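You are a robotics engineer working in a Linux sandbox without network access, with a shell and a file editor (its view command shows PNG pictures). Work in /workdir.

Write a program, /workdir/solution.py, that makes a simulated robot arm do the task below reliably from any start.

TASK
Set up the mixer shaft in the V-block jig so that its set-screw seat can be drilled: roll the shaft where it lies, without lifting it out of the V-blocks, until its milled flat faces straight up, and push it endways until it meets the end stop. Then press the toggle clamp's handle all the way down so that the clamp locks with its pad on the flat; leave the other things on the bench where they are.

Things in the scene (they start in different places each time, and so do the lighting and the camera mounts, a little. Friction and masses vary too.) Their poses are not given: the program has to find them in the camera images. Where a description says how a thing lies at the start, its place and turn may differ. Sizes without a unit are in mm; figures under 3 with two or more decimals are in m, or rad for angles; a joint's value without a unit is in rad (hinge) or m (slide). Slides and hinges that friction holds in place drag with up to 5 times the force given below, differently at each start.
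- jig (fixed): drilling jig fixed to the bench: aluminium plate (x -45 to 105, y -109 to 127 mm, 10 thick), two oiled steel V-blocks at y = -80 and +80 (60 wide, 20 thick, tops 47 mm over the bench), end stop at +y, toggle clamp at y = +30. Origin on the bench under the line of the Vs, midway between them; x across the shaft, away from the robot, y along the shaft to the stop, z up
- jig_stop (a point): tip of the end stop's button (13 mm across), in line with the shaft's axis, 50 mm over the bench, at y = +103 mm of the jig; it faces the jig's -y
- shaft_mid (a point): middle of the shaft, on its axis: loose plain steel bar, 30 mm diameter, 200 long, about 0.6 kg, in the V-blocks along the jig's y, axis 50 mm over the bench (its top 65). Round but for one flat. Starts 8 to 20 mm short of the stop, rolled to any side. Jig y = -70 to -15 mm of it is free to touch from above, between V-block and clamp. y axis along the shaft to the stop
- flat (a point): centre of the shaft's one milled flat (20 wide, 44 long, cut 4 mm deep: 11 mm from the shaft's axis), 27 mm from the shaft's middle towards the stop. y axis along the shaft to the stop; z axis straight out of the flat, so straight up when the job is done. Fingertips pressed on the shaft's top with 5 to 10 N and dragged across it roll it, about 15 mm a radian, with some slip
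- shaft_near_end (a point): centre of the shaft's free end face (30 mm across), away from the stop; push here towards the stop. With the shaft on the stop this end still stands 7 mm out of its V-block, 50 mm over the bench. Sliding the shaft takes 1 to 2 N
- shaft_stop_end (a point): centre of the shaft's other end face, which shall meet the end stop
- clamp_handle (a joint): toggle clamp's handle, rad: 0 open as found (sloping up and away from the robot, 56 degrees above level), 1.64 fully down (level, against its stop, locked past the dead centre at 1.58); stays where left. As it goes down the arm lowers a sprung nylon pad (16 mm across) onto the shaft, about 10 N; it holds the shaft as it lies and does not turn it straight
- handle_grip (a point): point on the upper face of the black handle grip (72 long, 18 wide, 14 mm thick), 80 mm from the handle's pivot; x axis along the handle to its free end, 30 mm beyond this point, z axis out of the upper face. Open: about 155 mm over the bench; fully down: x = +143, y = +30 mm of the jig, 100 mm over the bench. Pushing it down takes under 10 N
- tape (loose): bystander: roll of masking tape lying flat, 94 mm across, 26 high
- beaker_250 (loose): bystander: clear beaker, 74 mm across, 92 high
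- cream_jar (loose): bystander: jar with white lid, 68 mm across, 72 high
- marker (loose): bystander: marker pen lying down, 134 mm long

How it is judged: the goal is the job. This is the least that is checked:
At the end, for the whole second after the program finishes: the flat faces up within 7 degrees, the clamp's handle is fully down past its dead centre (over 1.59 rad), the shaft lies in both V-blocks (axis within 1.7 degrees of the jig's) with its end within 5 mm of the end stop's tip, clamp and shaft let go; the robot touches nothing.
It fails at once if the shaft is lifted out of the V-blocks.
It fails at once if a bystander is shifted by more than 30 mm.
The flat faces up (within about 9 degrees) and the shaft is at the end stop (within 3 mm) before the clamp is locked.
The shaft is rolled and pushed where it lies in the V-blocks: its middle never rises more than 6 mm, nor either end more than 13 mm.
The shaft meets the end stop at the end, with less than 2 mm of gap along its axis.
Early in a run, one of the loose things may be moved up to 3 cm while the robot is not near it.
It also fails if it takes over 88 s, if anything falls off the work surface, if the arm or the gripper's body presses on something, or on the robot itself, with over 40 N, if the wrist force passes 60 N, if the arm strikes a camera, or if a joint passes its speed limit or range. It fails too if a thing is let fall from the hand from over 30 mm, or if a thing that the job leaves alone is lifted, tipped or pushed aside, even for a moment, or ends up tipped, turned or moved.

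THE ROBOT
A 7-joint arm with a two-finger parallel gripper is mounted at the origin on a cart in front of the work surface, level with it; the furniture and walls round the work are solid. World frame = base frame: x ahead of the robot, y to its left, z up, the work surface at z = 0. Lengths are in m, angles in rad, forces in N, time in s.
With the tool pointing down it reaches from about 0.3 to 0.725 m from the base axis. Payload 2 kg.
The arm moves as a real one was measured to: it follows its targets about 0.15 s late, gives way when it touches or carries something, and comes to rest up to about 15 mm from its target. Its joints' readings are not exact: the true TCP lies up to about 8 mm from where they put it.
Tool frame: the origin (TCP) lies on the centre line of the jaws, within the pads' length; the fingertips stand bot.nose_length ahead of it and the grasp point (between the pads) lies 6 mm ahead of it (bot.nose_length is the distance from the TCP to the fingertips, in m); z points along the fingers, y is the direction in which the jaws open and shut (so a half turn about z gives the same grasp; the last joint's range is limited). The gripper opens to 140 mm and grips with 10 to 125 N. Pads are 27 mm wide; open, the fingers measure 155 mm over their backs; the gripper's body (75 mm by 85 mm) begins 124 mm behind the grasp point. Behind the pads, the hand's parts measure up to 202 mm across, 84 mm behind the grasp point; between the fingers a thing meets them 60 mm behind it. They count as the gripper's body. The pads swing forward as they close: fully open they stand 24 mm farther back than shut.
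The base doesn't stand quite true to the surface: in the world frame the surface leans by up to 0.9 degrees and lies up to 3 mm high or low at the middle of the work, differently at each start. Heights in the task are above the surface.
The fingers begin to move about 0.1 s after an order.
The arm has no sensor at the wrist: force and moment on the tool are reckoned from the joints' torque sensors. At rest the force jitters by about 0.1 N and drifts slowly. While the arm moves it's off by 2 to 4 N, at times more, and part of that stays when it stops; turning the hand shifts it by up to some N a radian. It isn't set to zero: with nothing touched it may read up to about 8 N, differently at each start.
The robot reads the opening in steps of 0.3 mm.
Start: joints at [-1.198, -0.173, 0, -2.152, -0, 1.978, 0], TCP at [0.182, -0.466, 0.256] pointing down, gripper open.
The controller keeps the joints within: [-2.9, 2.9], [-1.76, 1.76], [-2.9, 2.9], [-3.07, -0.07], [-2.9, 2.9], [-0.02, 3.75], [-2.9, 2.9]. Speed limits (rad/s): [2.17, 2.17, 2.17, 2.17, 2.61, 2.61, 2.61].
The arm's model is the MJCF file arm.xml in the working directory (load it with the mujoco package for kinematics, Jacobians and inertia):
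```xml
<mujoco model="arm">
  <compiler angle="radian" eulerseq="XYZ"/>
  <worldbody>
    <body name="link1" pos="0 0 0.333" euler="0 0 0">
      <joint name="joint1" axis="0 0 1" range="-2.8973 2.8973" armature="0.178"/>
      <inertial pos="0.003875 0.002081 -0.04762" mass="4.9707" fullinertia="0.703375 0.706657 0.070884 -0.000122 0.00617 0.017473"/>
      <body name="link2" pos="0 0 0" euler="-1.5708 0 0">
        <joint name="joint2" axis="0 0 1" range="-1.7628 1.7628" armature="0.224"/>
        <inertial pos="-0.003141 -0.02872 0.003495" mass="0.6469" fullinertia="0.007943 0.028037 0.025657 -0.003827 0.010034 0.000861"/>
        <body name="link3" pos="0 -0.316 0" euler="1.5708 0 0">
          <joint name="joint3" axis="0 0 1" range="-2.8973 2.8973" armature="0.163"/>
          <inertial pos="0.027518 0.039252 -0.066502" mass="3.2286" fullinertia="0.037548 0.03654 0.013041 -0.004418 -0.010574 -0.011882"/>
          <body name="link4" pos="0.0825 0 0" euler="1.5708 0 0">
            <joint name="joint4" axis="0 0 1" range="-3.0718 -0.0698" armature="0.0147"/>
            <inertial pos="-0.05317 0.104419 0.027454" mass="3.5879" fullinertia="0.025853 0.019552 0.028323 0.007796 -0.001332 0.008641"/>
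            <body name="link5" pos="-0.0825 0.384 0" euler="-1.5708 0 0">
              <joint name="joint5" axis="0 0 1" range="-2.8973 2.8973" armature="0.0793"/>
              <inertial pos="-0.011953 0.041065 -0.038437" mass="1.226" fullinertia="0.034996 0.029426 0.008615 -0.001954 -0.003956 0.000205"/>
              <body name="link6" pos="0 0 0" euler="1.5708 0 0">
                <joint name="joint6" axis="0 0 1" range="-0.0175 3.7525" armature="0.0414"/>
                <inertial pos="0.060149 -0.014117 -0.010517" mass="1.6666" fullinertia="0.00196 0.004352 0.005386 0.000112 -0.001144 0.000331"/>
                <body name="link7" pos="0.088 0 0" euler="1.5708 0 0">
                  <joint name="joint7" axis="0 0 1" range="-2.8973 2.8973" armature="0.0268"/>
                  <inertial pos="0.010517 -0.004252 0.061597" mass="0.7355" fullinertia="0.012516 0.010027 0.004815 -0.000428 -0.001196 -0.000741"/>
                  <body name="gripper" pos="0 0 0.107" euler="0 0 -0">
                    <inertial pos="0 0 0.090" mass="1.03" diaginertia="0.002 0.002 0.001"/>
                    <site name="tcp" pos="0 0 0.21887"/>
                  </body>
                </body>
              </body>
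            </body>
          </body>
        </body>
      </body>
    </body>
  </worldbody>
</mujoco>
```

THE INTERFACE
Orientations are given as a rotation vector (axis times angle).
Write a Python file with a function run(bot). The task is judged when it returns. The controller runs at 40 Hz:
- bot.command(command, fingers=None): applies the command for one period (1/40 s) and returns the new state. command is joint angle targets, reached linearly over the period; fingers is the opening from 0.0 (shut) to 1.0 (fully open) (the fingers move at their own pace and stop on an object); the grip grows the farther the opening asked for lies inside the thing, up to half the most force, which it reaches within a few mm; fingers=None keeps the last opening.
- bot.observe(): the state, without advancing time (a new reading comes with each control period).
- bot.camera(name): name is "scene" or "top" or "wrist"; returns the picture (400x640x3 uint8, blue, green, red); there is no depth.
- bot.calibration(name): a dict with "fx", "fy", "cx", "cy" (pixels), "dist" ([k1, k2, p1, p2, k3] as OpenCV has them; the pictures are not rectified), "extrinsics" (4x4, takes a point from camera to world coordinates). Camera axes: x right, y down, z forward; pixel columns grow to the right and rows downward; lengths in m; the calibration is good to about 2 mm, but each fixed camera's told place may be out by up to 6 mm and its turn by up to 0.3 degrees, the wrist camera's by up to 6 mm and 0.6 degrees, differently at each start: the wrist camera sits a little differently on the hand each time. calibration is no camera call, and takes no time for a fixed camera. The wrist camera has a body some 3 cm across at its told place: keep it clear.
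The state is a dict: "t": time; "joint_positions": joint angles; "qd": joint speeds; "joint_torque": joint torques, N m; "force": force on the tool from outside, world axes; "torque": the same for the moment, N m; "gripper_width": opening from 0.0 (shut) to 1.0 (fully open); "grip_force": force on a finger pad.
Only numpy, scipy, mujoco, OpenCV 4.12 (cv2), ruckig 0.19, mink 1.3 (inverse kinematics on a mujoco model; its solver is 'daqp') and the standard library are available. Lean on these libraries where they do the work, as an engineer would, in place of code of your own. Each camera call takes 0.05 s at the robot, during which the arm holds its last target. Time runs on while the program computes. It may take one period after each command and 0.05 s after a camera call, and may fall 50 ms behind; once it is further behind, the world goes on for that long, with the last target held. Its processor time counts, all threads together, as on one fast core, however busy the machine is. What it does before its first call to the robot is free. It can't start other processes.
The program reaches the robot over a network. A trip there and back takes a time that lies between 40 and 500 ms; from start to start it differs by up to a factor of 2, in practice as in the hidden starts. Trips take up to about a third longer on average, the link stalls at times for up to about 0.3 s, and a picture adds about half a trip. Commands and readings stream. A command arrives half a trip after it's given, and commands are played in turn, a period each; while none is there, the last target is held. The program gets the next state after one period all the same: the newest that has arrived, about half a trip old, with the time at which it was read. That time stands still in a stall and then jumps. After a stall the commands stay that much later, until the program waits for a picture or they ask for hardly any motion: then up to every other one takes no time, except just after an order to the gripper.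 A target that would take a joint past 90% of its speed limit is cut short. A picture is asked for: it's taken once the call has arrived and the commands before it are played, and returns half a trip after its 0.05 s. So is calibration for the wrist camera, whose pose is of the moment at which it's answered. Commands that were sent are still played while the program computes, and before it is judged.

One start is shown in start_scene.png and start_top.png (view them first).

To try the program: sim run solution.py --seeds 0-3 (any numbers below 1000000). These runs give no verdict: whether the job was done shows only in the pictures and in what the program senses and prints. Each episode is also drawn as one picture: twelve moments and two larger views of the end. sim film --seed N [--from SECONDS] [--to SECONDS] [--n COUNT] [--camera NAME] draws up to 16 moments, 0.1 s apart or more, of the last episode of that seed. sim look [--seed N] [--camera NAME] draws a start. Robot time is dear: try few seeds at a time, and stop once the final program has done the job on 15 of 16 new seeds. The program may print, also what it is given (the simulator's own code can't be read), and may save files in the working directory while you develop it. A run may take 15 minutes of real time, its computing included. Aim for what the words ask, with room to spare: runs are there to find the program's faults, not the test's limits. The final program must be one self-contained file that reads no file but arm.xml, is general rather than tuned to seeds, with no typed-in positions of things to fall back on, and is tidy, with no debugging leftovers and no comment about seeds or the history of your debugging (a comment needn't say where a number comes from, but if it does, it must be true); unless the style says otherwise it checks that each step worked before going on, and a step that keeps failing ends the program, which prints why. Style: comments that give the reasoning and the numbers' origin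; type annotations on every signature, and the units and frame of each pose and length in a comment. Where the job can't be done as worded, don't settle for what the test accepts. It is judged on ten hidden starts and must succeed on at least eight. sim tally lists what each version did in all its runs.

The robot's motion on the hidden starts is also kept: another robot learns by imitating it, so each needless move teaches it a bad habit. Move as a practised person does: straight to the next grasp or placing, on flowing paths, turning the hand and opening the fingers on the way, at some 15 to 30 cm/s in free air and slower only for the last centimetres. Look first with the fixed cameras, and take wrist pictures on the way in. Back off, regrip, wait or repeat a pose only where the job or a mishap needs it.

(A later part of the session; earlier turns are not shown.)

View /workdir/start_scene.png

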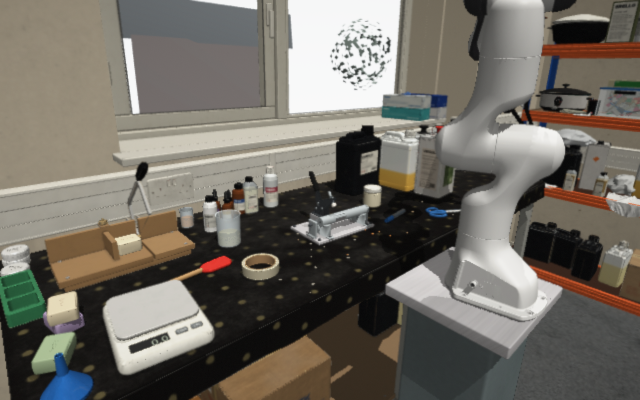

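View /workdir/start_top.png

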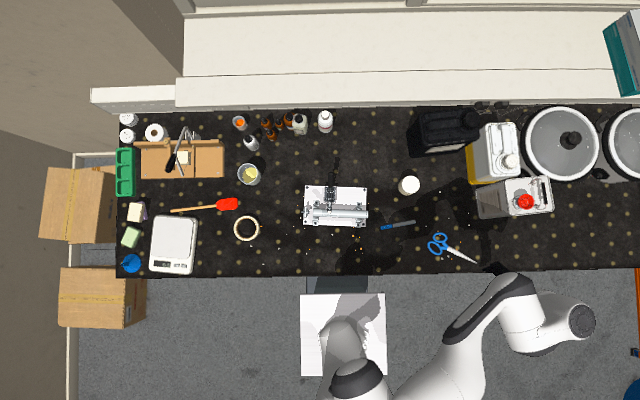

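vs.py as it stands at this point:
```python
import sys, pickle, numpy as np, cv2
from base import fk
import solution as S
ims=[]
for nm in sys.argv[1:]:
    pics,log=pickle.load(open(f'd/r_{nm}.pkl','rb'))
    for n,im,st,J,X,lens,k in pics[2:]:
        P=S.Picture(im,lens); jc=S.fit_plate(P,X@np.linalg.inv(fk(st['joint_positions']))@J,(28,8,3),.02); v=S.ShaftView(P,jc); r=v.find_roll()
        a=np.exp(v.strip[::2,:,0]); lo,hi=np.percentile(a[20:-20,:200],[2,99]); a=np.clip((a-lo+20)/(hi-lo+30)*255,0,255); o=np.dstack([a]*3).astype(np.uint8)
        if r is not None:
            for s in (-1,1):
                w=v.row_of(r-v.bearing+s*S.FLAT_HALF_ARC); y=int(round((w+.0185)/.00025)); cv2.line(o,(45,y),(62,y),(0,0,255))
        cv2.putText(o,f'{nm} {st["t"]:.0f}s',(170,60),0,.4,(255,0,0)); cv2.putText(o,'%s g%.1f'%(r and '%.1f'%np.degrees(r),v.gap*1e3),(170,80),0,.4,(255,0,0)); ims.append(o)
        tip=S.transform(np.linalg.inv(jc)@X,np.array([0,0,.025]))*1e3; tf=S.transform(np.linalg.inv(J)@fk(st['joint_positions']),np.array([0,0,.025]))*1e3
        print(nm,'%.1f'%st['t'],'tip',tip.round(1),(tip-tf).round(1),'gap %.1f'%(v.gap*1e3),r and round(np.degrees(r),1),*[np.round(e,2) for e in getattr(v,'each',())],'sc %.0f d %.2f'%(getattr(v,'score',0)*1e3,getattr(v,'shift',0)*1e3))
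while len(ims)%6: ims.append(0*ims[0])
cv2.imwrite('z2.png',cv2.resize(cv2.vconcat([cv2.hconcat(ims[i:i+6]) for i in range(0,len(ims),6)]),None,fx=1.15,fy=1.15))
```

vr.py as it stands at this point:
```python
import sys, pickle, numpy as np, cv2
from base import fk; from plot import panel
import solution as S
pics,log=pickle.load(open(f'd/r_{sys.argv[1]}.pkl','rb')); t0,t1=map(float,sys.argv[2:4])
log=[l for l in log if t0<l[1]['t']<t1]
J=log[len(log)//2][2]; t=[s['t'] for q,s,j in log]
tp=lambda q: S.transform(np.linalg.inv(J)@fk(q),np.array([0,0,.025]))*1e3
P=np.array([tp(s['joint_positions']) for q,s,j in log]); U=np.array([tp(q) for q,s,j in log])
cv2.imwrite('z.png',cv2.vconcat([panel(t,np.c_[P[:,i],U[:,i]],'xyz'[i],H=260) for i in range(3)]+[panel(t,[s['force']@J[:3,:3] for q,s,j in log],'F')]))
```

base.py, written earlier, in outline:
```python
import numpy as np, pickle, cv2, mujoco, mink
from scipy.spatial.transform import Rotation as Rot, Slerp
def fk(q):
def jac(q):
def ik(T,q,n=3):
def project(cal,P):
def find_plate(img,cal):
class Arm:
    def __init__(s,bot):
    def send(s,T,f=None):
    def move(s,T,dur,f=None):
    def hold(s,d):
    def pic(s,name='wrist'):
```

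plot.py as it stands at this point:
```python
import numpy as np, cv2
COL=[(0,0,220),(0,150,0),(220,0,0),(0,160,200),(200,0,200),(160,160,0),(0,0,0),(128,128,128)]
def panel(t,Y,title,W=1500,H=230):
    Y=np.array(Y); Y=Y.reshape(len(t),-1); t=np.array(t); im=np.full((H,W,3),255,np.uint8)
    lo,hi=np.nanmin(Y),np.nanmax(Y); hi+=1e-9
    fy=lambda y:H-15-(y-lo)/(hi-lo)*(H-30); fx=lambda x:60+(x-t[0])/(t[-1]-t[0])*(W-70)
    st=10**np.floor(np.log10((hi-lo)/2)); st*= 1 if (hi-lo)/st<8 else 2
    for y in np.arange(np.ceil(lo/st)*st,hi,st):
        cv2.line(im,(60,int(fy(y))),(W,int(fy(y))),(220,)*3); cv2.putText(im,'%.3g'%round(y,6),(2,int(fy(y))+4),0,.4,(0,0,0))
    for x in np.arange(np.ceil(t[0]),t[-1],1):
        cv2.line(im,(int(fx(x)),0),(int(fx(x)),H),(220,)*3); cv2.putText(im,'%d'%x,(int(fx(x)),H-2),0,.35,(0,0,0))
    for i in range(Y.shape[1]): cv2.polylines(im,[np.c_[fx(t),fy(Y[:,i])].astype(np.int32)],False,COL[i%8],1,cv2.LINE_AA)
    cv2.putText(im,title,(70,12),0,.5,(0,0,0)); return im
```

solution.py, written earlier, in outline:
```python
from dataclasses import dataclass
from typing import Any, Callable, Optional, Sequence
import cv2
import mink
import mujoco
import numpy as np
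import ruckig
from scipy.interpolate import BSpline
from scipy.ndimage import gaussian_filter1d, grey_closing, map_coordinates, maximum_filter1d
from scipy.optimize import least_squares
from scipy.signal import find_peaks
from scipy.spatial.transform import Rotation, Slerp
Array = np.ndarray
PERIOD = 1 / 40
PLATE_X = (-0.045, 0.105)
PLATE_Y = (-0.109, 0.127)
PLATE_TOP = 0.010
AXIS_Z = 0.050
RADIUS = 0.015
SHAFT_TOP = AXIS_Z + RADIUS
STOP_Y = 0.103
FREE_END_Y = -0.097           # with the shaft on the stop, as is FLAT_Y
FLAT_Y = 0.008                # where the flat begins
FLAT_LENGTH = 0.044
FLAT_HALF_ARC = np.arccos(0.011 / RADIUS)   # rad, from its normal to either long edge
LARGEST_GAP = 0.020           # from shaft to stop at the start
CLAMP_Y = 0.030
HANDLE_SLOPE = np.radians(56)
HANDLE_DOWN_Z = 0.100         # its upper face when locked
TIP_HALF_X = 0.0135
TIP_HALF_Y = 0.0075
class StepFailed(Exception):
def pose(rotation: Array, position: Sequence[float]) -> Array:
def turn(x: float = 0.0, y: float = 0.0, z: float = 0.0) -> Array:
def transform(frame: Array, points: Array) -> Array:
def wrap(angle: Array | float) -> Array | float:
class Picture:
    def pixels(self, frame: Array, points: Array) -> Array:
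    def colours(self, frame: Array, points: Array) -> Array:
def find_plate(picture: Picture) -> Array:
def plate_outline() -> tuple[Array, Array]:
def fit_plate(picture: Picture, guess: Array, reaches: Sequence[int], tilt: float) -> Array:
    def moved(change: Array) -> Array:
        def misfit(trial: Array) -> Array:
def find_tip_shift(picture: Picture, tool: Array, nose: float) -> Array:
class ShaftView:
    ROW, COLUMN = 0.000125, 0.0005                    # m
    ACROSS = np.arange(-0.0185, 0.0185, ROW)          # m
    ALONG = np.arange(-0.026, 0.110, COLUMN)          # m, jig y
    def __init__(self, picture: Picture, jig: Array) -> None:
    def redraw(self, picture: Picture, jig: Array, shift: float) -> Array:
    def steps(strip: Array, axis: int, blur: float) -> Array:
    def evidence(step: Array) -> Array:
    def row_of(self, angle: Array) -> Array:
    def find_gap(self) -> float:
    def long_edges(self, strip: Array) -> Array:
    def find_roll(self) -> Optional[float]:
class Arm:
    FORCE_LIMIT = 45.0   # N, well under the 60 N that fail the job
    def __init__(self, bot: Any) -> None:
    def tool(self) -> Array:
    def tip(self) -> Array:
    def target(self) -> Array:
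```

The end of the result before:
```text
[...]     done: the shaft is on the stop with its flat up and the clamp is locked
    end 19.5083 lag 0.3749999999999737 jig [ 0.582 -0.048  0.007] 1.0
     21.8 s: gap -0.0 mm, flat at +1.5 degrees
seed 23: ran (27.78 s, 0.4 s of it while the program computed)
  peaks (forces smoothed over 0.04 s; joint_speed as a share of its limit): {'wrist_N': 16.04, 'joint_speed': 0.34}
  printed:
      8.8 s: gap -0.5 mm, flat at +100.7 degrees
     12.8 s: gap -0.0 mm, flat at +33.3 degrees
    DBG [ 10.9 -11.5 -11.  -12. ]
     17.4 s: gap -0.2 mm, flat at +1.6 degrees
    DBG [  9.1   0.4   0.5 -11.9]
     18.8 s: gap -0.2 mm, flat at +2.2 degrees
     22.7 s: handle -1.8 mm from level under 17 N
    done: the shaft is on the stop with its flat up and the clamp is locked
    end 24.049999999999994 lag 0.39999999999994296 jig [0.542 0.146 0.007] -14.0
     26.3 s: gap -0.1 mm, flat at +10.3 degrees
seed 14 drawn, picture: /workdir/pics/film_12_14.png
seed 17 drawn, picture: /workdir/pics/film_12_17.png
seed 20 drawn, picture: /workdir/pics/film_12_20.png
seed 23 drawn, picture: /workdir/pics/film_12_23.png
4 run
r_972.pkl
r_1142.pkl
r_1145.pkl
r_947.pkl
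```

```bash
cd /workdir; python vs.py 972 1142 1145 947; python - <<'E'
import pickle,cv2,numpy as np
rows=[]
for nm in ('972','1142'):
    pics,log=pickle.load(open(f'd/r_{nm}.pkl','rb'))
    rows.append(cv2.hconcat([cv2.resize(p[1][175:285,350:530],None,fx=5,fy=5,interpolation=cv2.INTER_CUBIC) for p in pics[-2:]]))
cv2.imwrite('za.png',cv2.vconcat(rows))
E
python vr.py 972 8 23
```

View /workdir/z2.png

View /workdir/za.png

View /workdir/z.png

```text
972 8.1 tip [ -3.8 -52.7  80.4] [ 0.3 -2.5 -2.4] gap -0.1 97.0 [97.  95.5] [0.16 0.01] [1. 0.] sc 6 d 0.38
972 11.8 tip [ -9.9 -51.9  64.8] [ 0.5 -1.   0.1] gap 0.1 97.5 [97.5 90.5] [0.12 0.12] [1. 0.] sc 5 d 0.25
972 15.7 tip [ -4.5 -52.9  64.9] [ 0.5 -1.   0.1] gap 0.1 52.7 [52.75 51.  ] [0.1  0.18] [1. 0.] sc 13 d 0.38
972 19.3 tip [  3.2 -53.1  65. ] [ 0.4 -0.9  0.2] gap 0.0 20.5 [20.5 23. ] [0.12 0.07] [1. 0.] sc 30 d 0.25
972 21.2 tip [ -2.  -53.1  65. ] [ 0.4 -0.9  0.3] gap 0.0 -1.5 [-1.75  1.75] [0.13 0.16] [0.93 0.07] sc 36 d 0.38
972 22.6 tip [  4.5 -54.3  79. ] [-0.1 -0.4 -0.2] gap -0.1 -1.4 [-2.    1.75] [0.15 0.17] [0.85 0.15] sc 35 d 0.25
972 30.1 tip [ -6.  -62.1  89.3] [ 0.1  0.4 -0. ] gap 0.1 12.6 [12.5  16.25] [0.07 0.07] [0.99 0.01] sc 35 d 0.13
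1142 8.8 tip [ -0.5 -53.4  81.5] [ 0.5 -2.8 -0.6] gap -0.5 100.7 [100.75 100.5 ] [0.06 0.01] [1. 0.] sc 5 d 0.25
1142 12.8 tip [-10.5 -52.5  64.8] [ 0.5 -0.7 -0.2] gap -0.0 33.3 [33.25 38.  ] [0.08 0.06] [1. 0.] sc 21 d 0.13
1142 17.4 tip [  1.  -51.2  64.8] [ 0.5 -0.6 -0. ] gap -0.2 1.6 [1.5 2.5] [0.09 0.17] [0.94 0.06] sc 38 d 0.25
1142 18.8 tip [  7.7 -49.8  78.2] [ 0.2 -0.8 -0.6] gap -0.2 2.2 [2.   4.75] [0.08 0.17] [0.93 0.07] sc 35 d 0.25
1142 26.3 tip [ -4.3 -64.3  89. ] [-0.5  0.7 -0. ] gap -0.1 10.3 [10.25 12.  ] [0.05 0.09] [0.97 0.03] sc 36 d 0.13
1145 8.2 tip [ -6.3 -53.4  84.1] [-1.4 -2.3 -0. ] gap -0.0 -129.0 [-125.5 -129. ] [0.02 0.1 ] [0. 1.] sc 6 d 0.50
1145 11.5 tip [ 13.4 -51.   65.7] [-0.3 -0.4  0.2] gap 0.0 -14.6 [-15.5  -13.75] [0.08 0.06] [0.48 0.52] sc 41 d 0.25
1145 15.5 tip [ -4.4 -52.4  64.8] [-0.3 -0.4 -0.2] gap 0.4 -0.1 [-0.25  1.25] [0.07 0.07] [0.9 0.1] sc 33 d 0.38
1145 16.8 tip [  3.5 -53.4  79.4] [-0.1 -0.2  0.1] gap 0.1 0.4 [0.25 1.5 ] [0.07 0.08] [0.9 0.1] sc 33 d 0.38
1145 24.3 tip [ -5.4 -63.8  88.8] [ 0.1  0.4 -0.3] gap 0.1 0.1 [0.   3.75] [0.06 0.03] [0.97 0.03] sc 31 d 0.38
947 8.3 tip [ -4.5 -51.8  80.5] [-1.5 -1.9  0.4] gap -0.0 -64.2 [-60.25 -64.25] [0.12 0.06] [0. 1.] sc 19 d 0.50
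947 11.5 tip [  0.3 -49.1  65.3] [-0.3 -0.3  0.2] gap -0.0 -15.0 [-17.5  -12.75] [0.08 0.1 ] [0.48 0.52] sc 42 d 0.50
947 12.9 tip [  4.1 -49.1  65.2] [-0.4 -0.3  0.1] gap -0.0 0.9 [0.5  3.75] [0.06 0.16] [0.88 0.12] sc 37 d 0.38
947 14.3 tip [ 12.1 -52.   79. ] [-0.  -0.5 -0.6] gap 0.1 1.8 [1.25 5.  ] [0.06 0.18] [0.86 0.14] sc 36 d 0.25
947 21.8 tip [ -5.2 -58.   89.8] [0.3 0.7 0.6] gap -0.0 1.5 [1.25 3.5 ] [0.06 0.09] [0.89 0.11] sc 32 d 0.38
```

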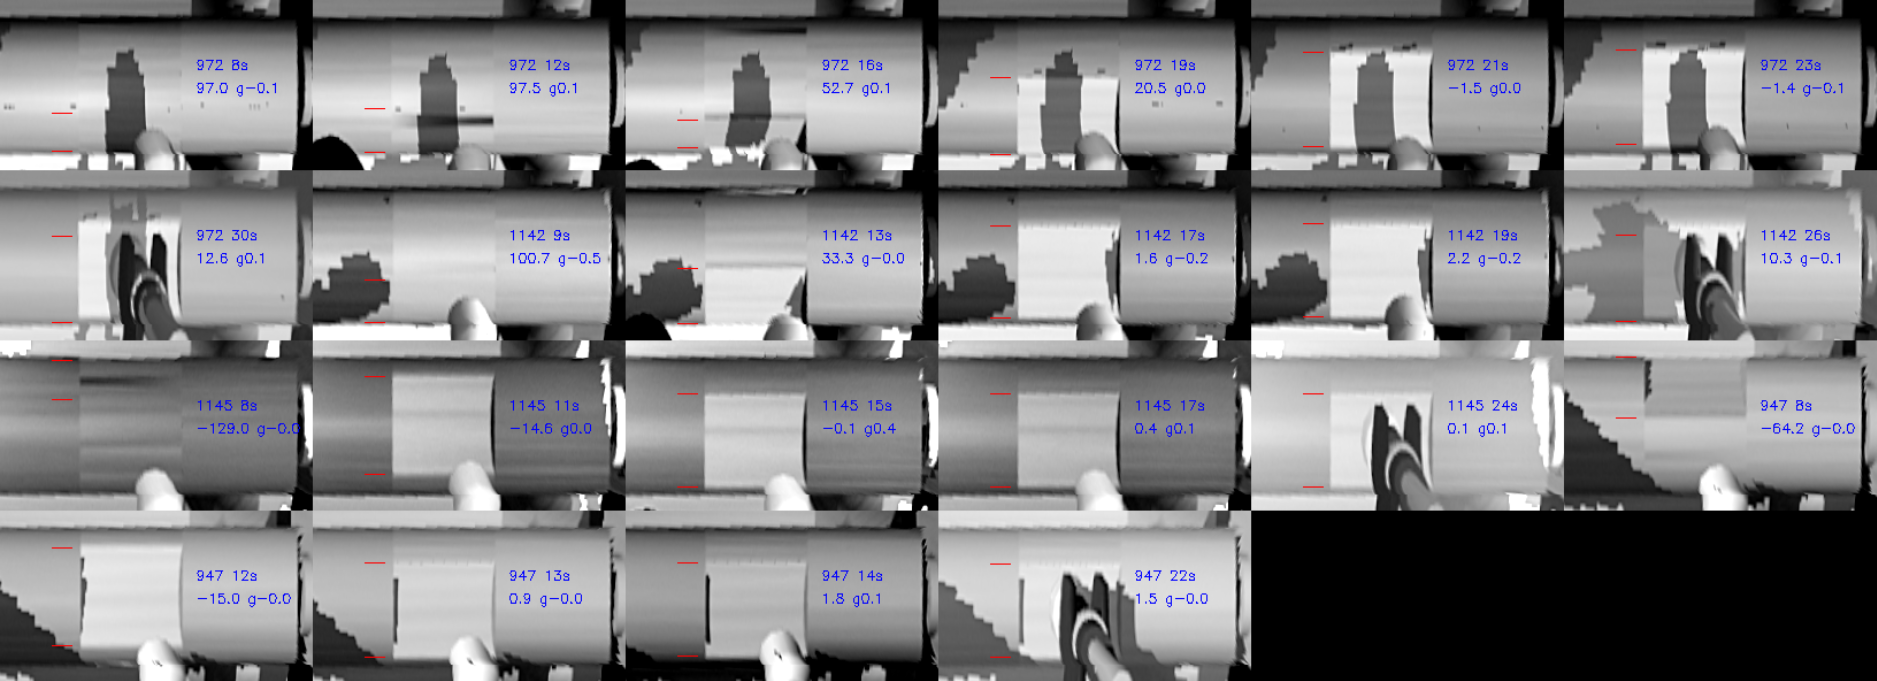

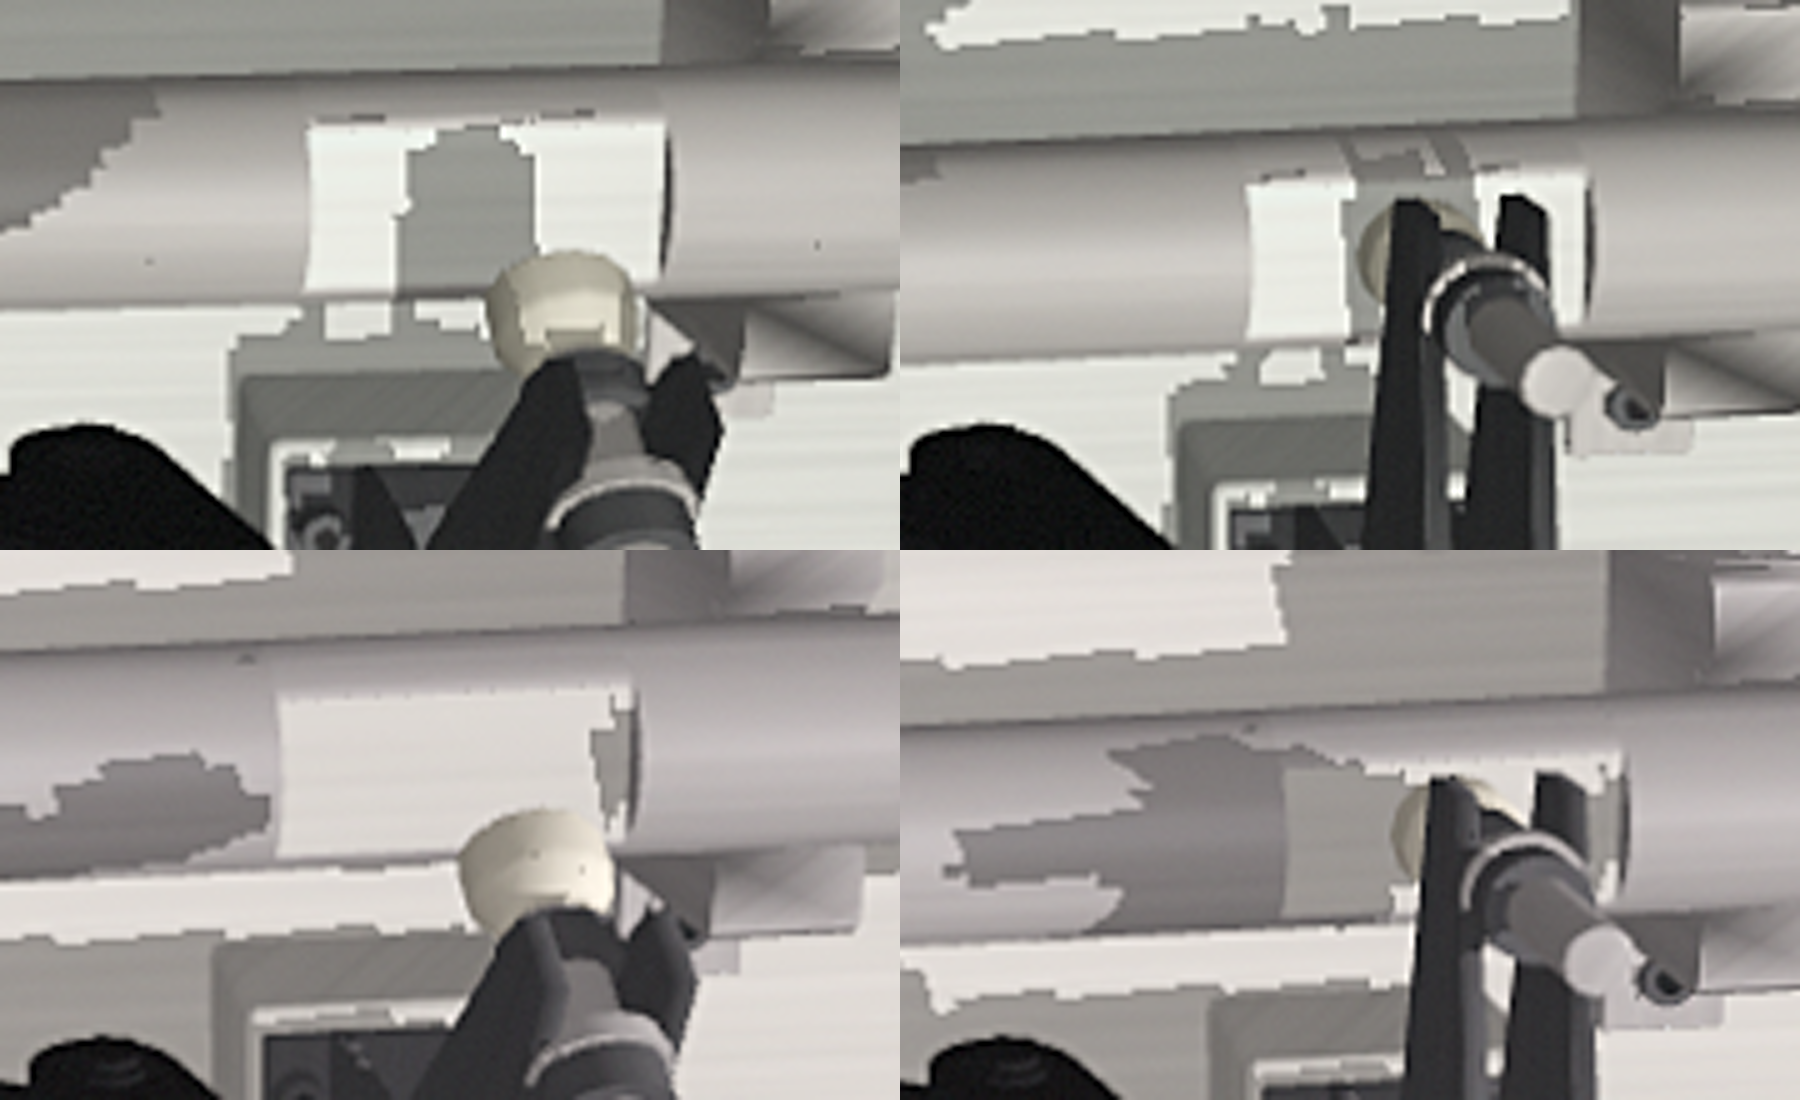

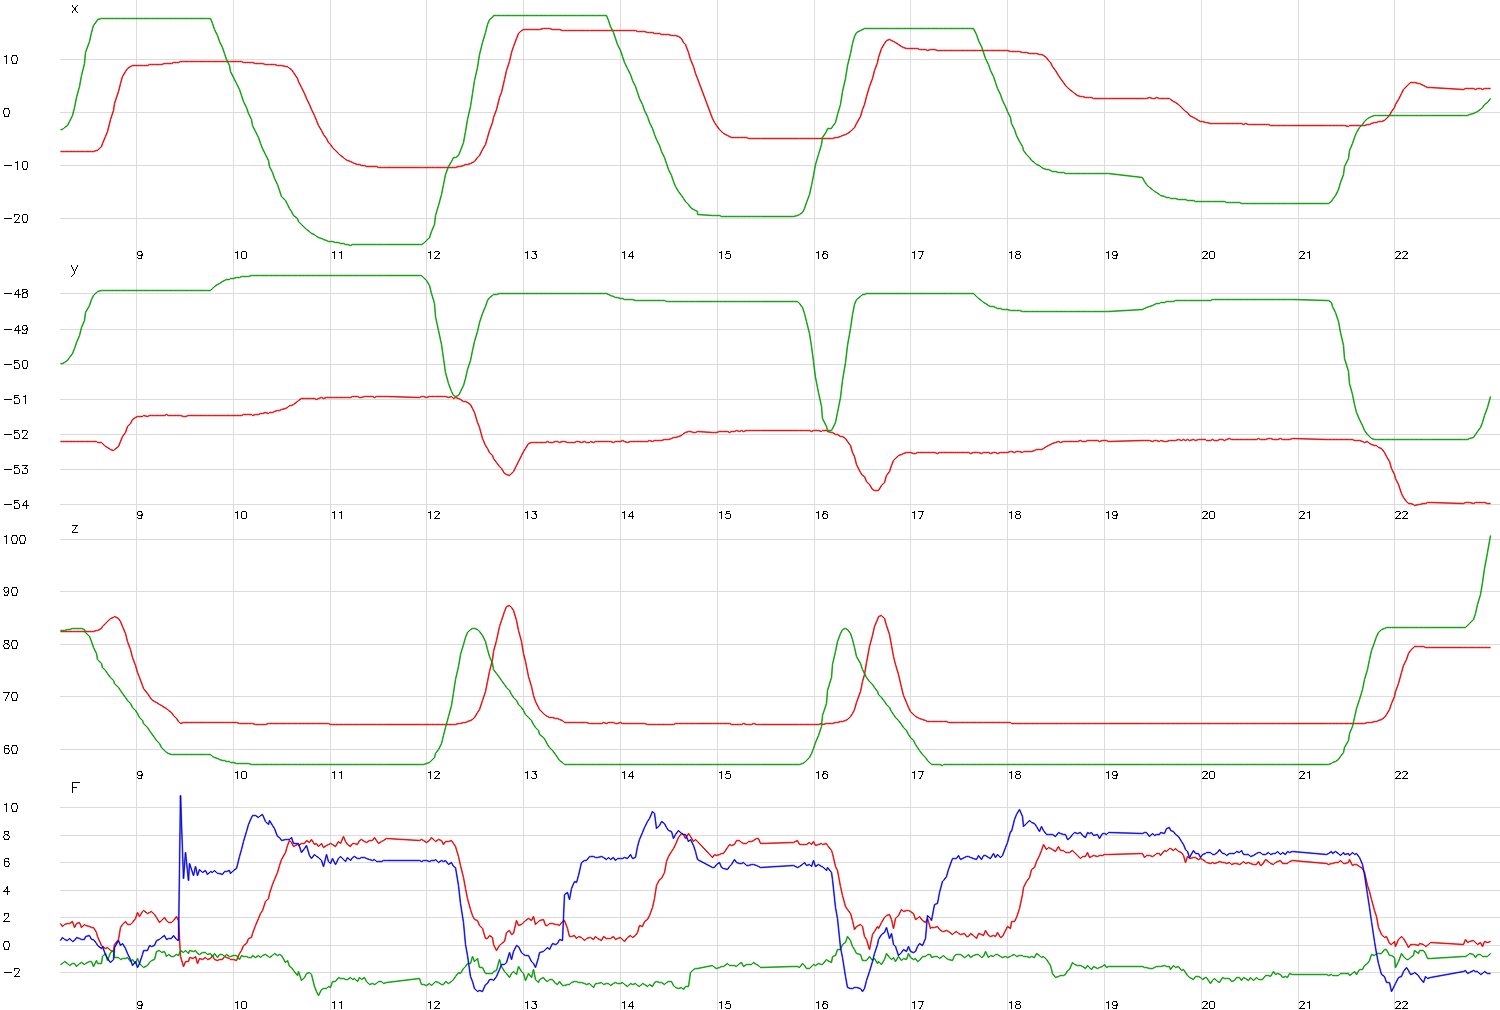

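```bash
cd /workdir; cat > t3.py <<'E'
import pickle, numpy as np, cv2, glob
from base import fk; from plot import panel
import solution as S
V=[]
for nm in ('p2_69','p2_169'):
    J,pics,log=pickle.load(open(f'd/{nm}.pkl','rb'))
    for n,im,c,st,k in pics[3:]:
        P=S.Picture(im,c); V.append((nm,S.ShaftView(P,S.fit_plate(P,np.linalg.inv(c['extrinsics'])@J,(8,3),.02))))
for f in glob.glob('d/r_*.pkl'):
    pics,log=pickle.load(open(f,'rb'))
    for n,im,st,J,X,lens,k in pics[2:-1]:
        P=S.Picture(im,lens); V.append((f,S.ShaftView(P,S.fit_plate(P,X@np.linalg.inv(fk(st['joint_positions']))@J,(28,8,3),.02))))
ims=[]
for nm,v in V:
    r=v.find_roll()
    if r is None or not -.45<r<.05: continue
    rolls=r+np.radians(np.arange(-6,6,.1)); ang=rolls-v.bearing+np.array([[-1],[1]])*S.FLAT_HALF_ARC; out=[]
    beyond=abs(v.ALONG+v.gap-.03)-.022
    for mode in range(3):
        st=v.steps(v.strip,0,3) if mode!=1 else v.steps(v.strip,0,2)/2-v.steps(v.strip,0,7)/7
        e=np.median(st[:,beyond<-.002],1)-np.median(st[:,(beyond>.002)&(beyond<.014)],1)
        e=np.linalg.norm(e[:,1:] if mode==2 else e,axis=1)
        out.append(np.degrees(rolls[np.interp(v.row_of(ang),v.ACROSS,e).argmax(1)]).round(1))
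    print(nm,*out, round(e.max(),3))
    a=np.degrees(np.arcsin(np.clip(v.ACROSS/.015,-1,1))+v.bearing-r); m=abs(v.ACROSS)<.0148
    ims.append(panel(a[m]/10,np.median(v.strip[:,beyond<-.002],1)[m]-np.median(v.strip[:,beyond<-.002],1)[m].mean(0),nm+' %.0f'%np.degrees(r),W=600,H=220))
ims=ims[:18]
cv2.imwrite('z.png',cv2.vconcat([cv2.hconcat(ims[i:i+3]) for i in range(0,len(ims)//3*3,3)]))
E
python t3.py
```

View /workdir/z.png

```text
p2_69 [-24.8 -22.4] [-24.1 -22.3] [-21.2 -22.9] 0.037
p2_169 [-10.  -10.4] [-9.4 -9.7] [ -8.8 -11.2] 0.033
d/r_1064.pkl [-7.6 -2.7] [-9.2 -3.8] [-3.  -3.8] 0.012
d/r_1064.pkl [-6.9 -1.6] [-9.1 -1.6] [-3.2 -6.4] 0.015
d/r_1064.pkl [0.3 0.9] [1.2 5. ] [1.7 2.2] 0.017
d/r_1064.pkl [-0.1  1.9] [0.9 5.7] [1.3 1.9] 0.018
d/r_1168.pkl [-0.  -0.5] [0.1 0.6] [-0.4 -0.5] 0.026
d/r_1168.pkl [-0.  -2.2] [-0.   4.5] [-0.  -1.2] 0.023
d/r_972.pkl [-3.8  1.9] [-5.4  2. ] [ 0.3 -0.2] 0.033
d/r_972.pkl [-1.9  2.4] [-4.6  4.5] [ 0.1 -1.4] 0.04
d/r_947.pkl [-17.7 -12.8] [-17.7 -12.1] [-15.  -16.1] 0.046
d/r_947.pkl [0.5 5.9] [0.5 4.8] [ 0.5 -1.2] 0.047
d/r_947.pkl [1.3 6.2] [1.3 6.2] [1.8 0.2] 0.044
d/r_1145.pkl [-15.4 -13.8] [-14.7 -14.4] [-14.7 -16.3] 0.02
d/r_1145.pkl [-0.3  1.2] [-0.3  3.5] [ 0.2 -1.8] 0.02
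d/r_1145.pkl [0.3 1.6] [0.3 3.7] [ 0.3 -1.4] 0.022
d/r_1142.pkl [1.5 2.7] [2.1 3.9] [2.  1.6] 0.024
d/r_1142.pkl [2.  4.9] [2.6 7.2] [2.6 1.8] 0.026
```

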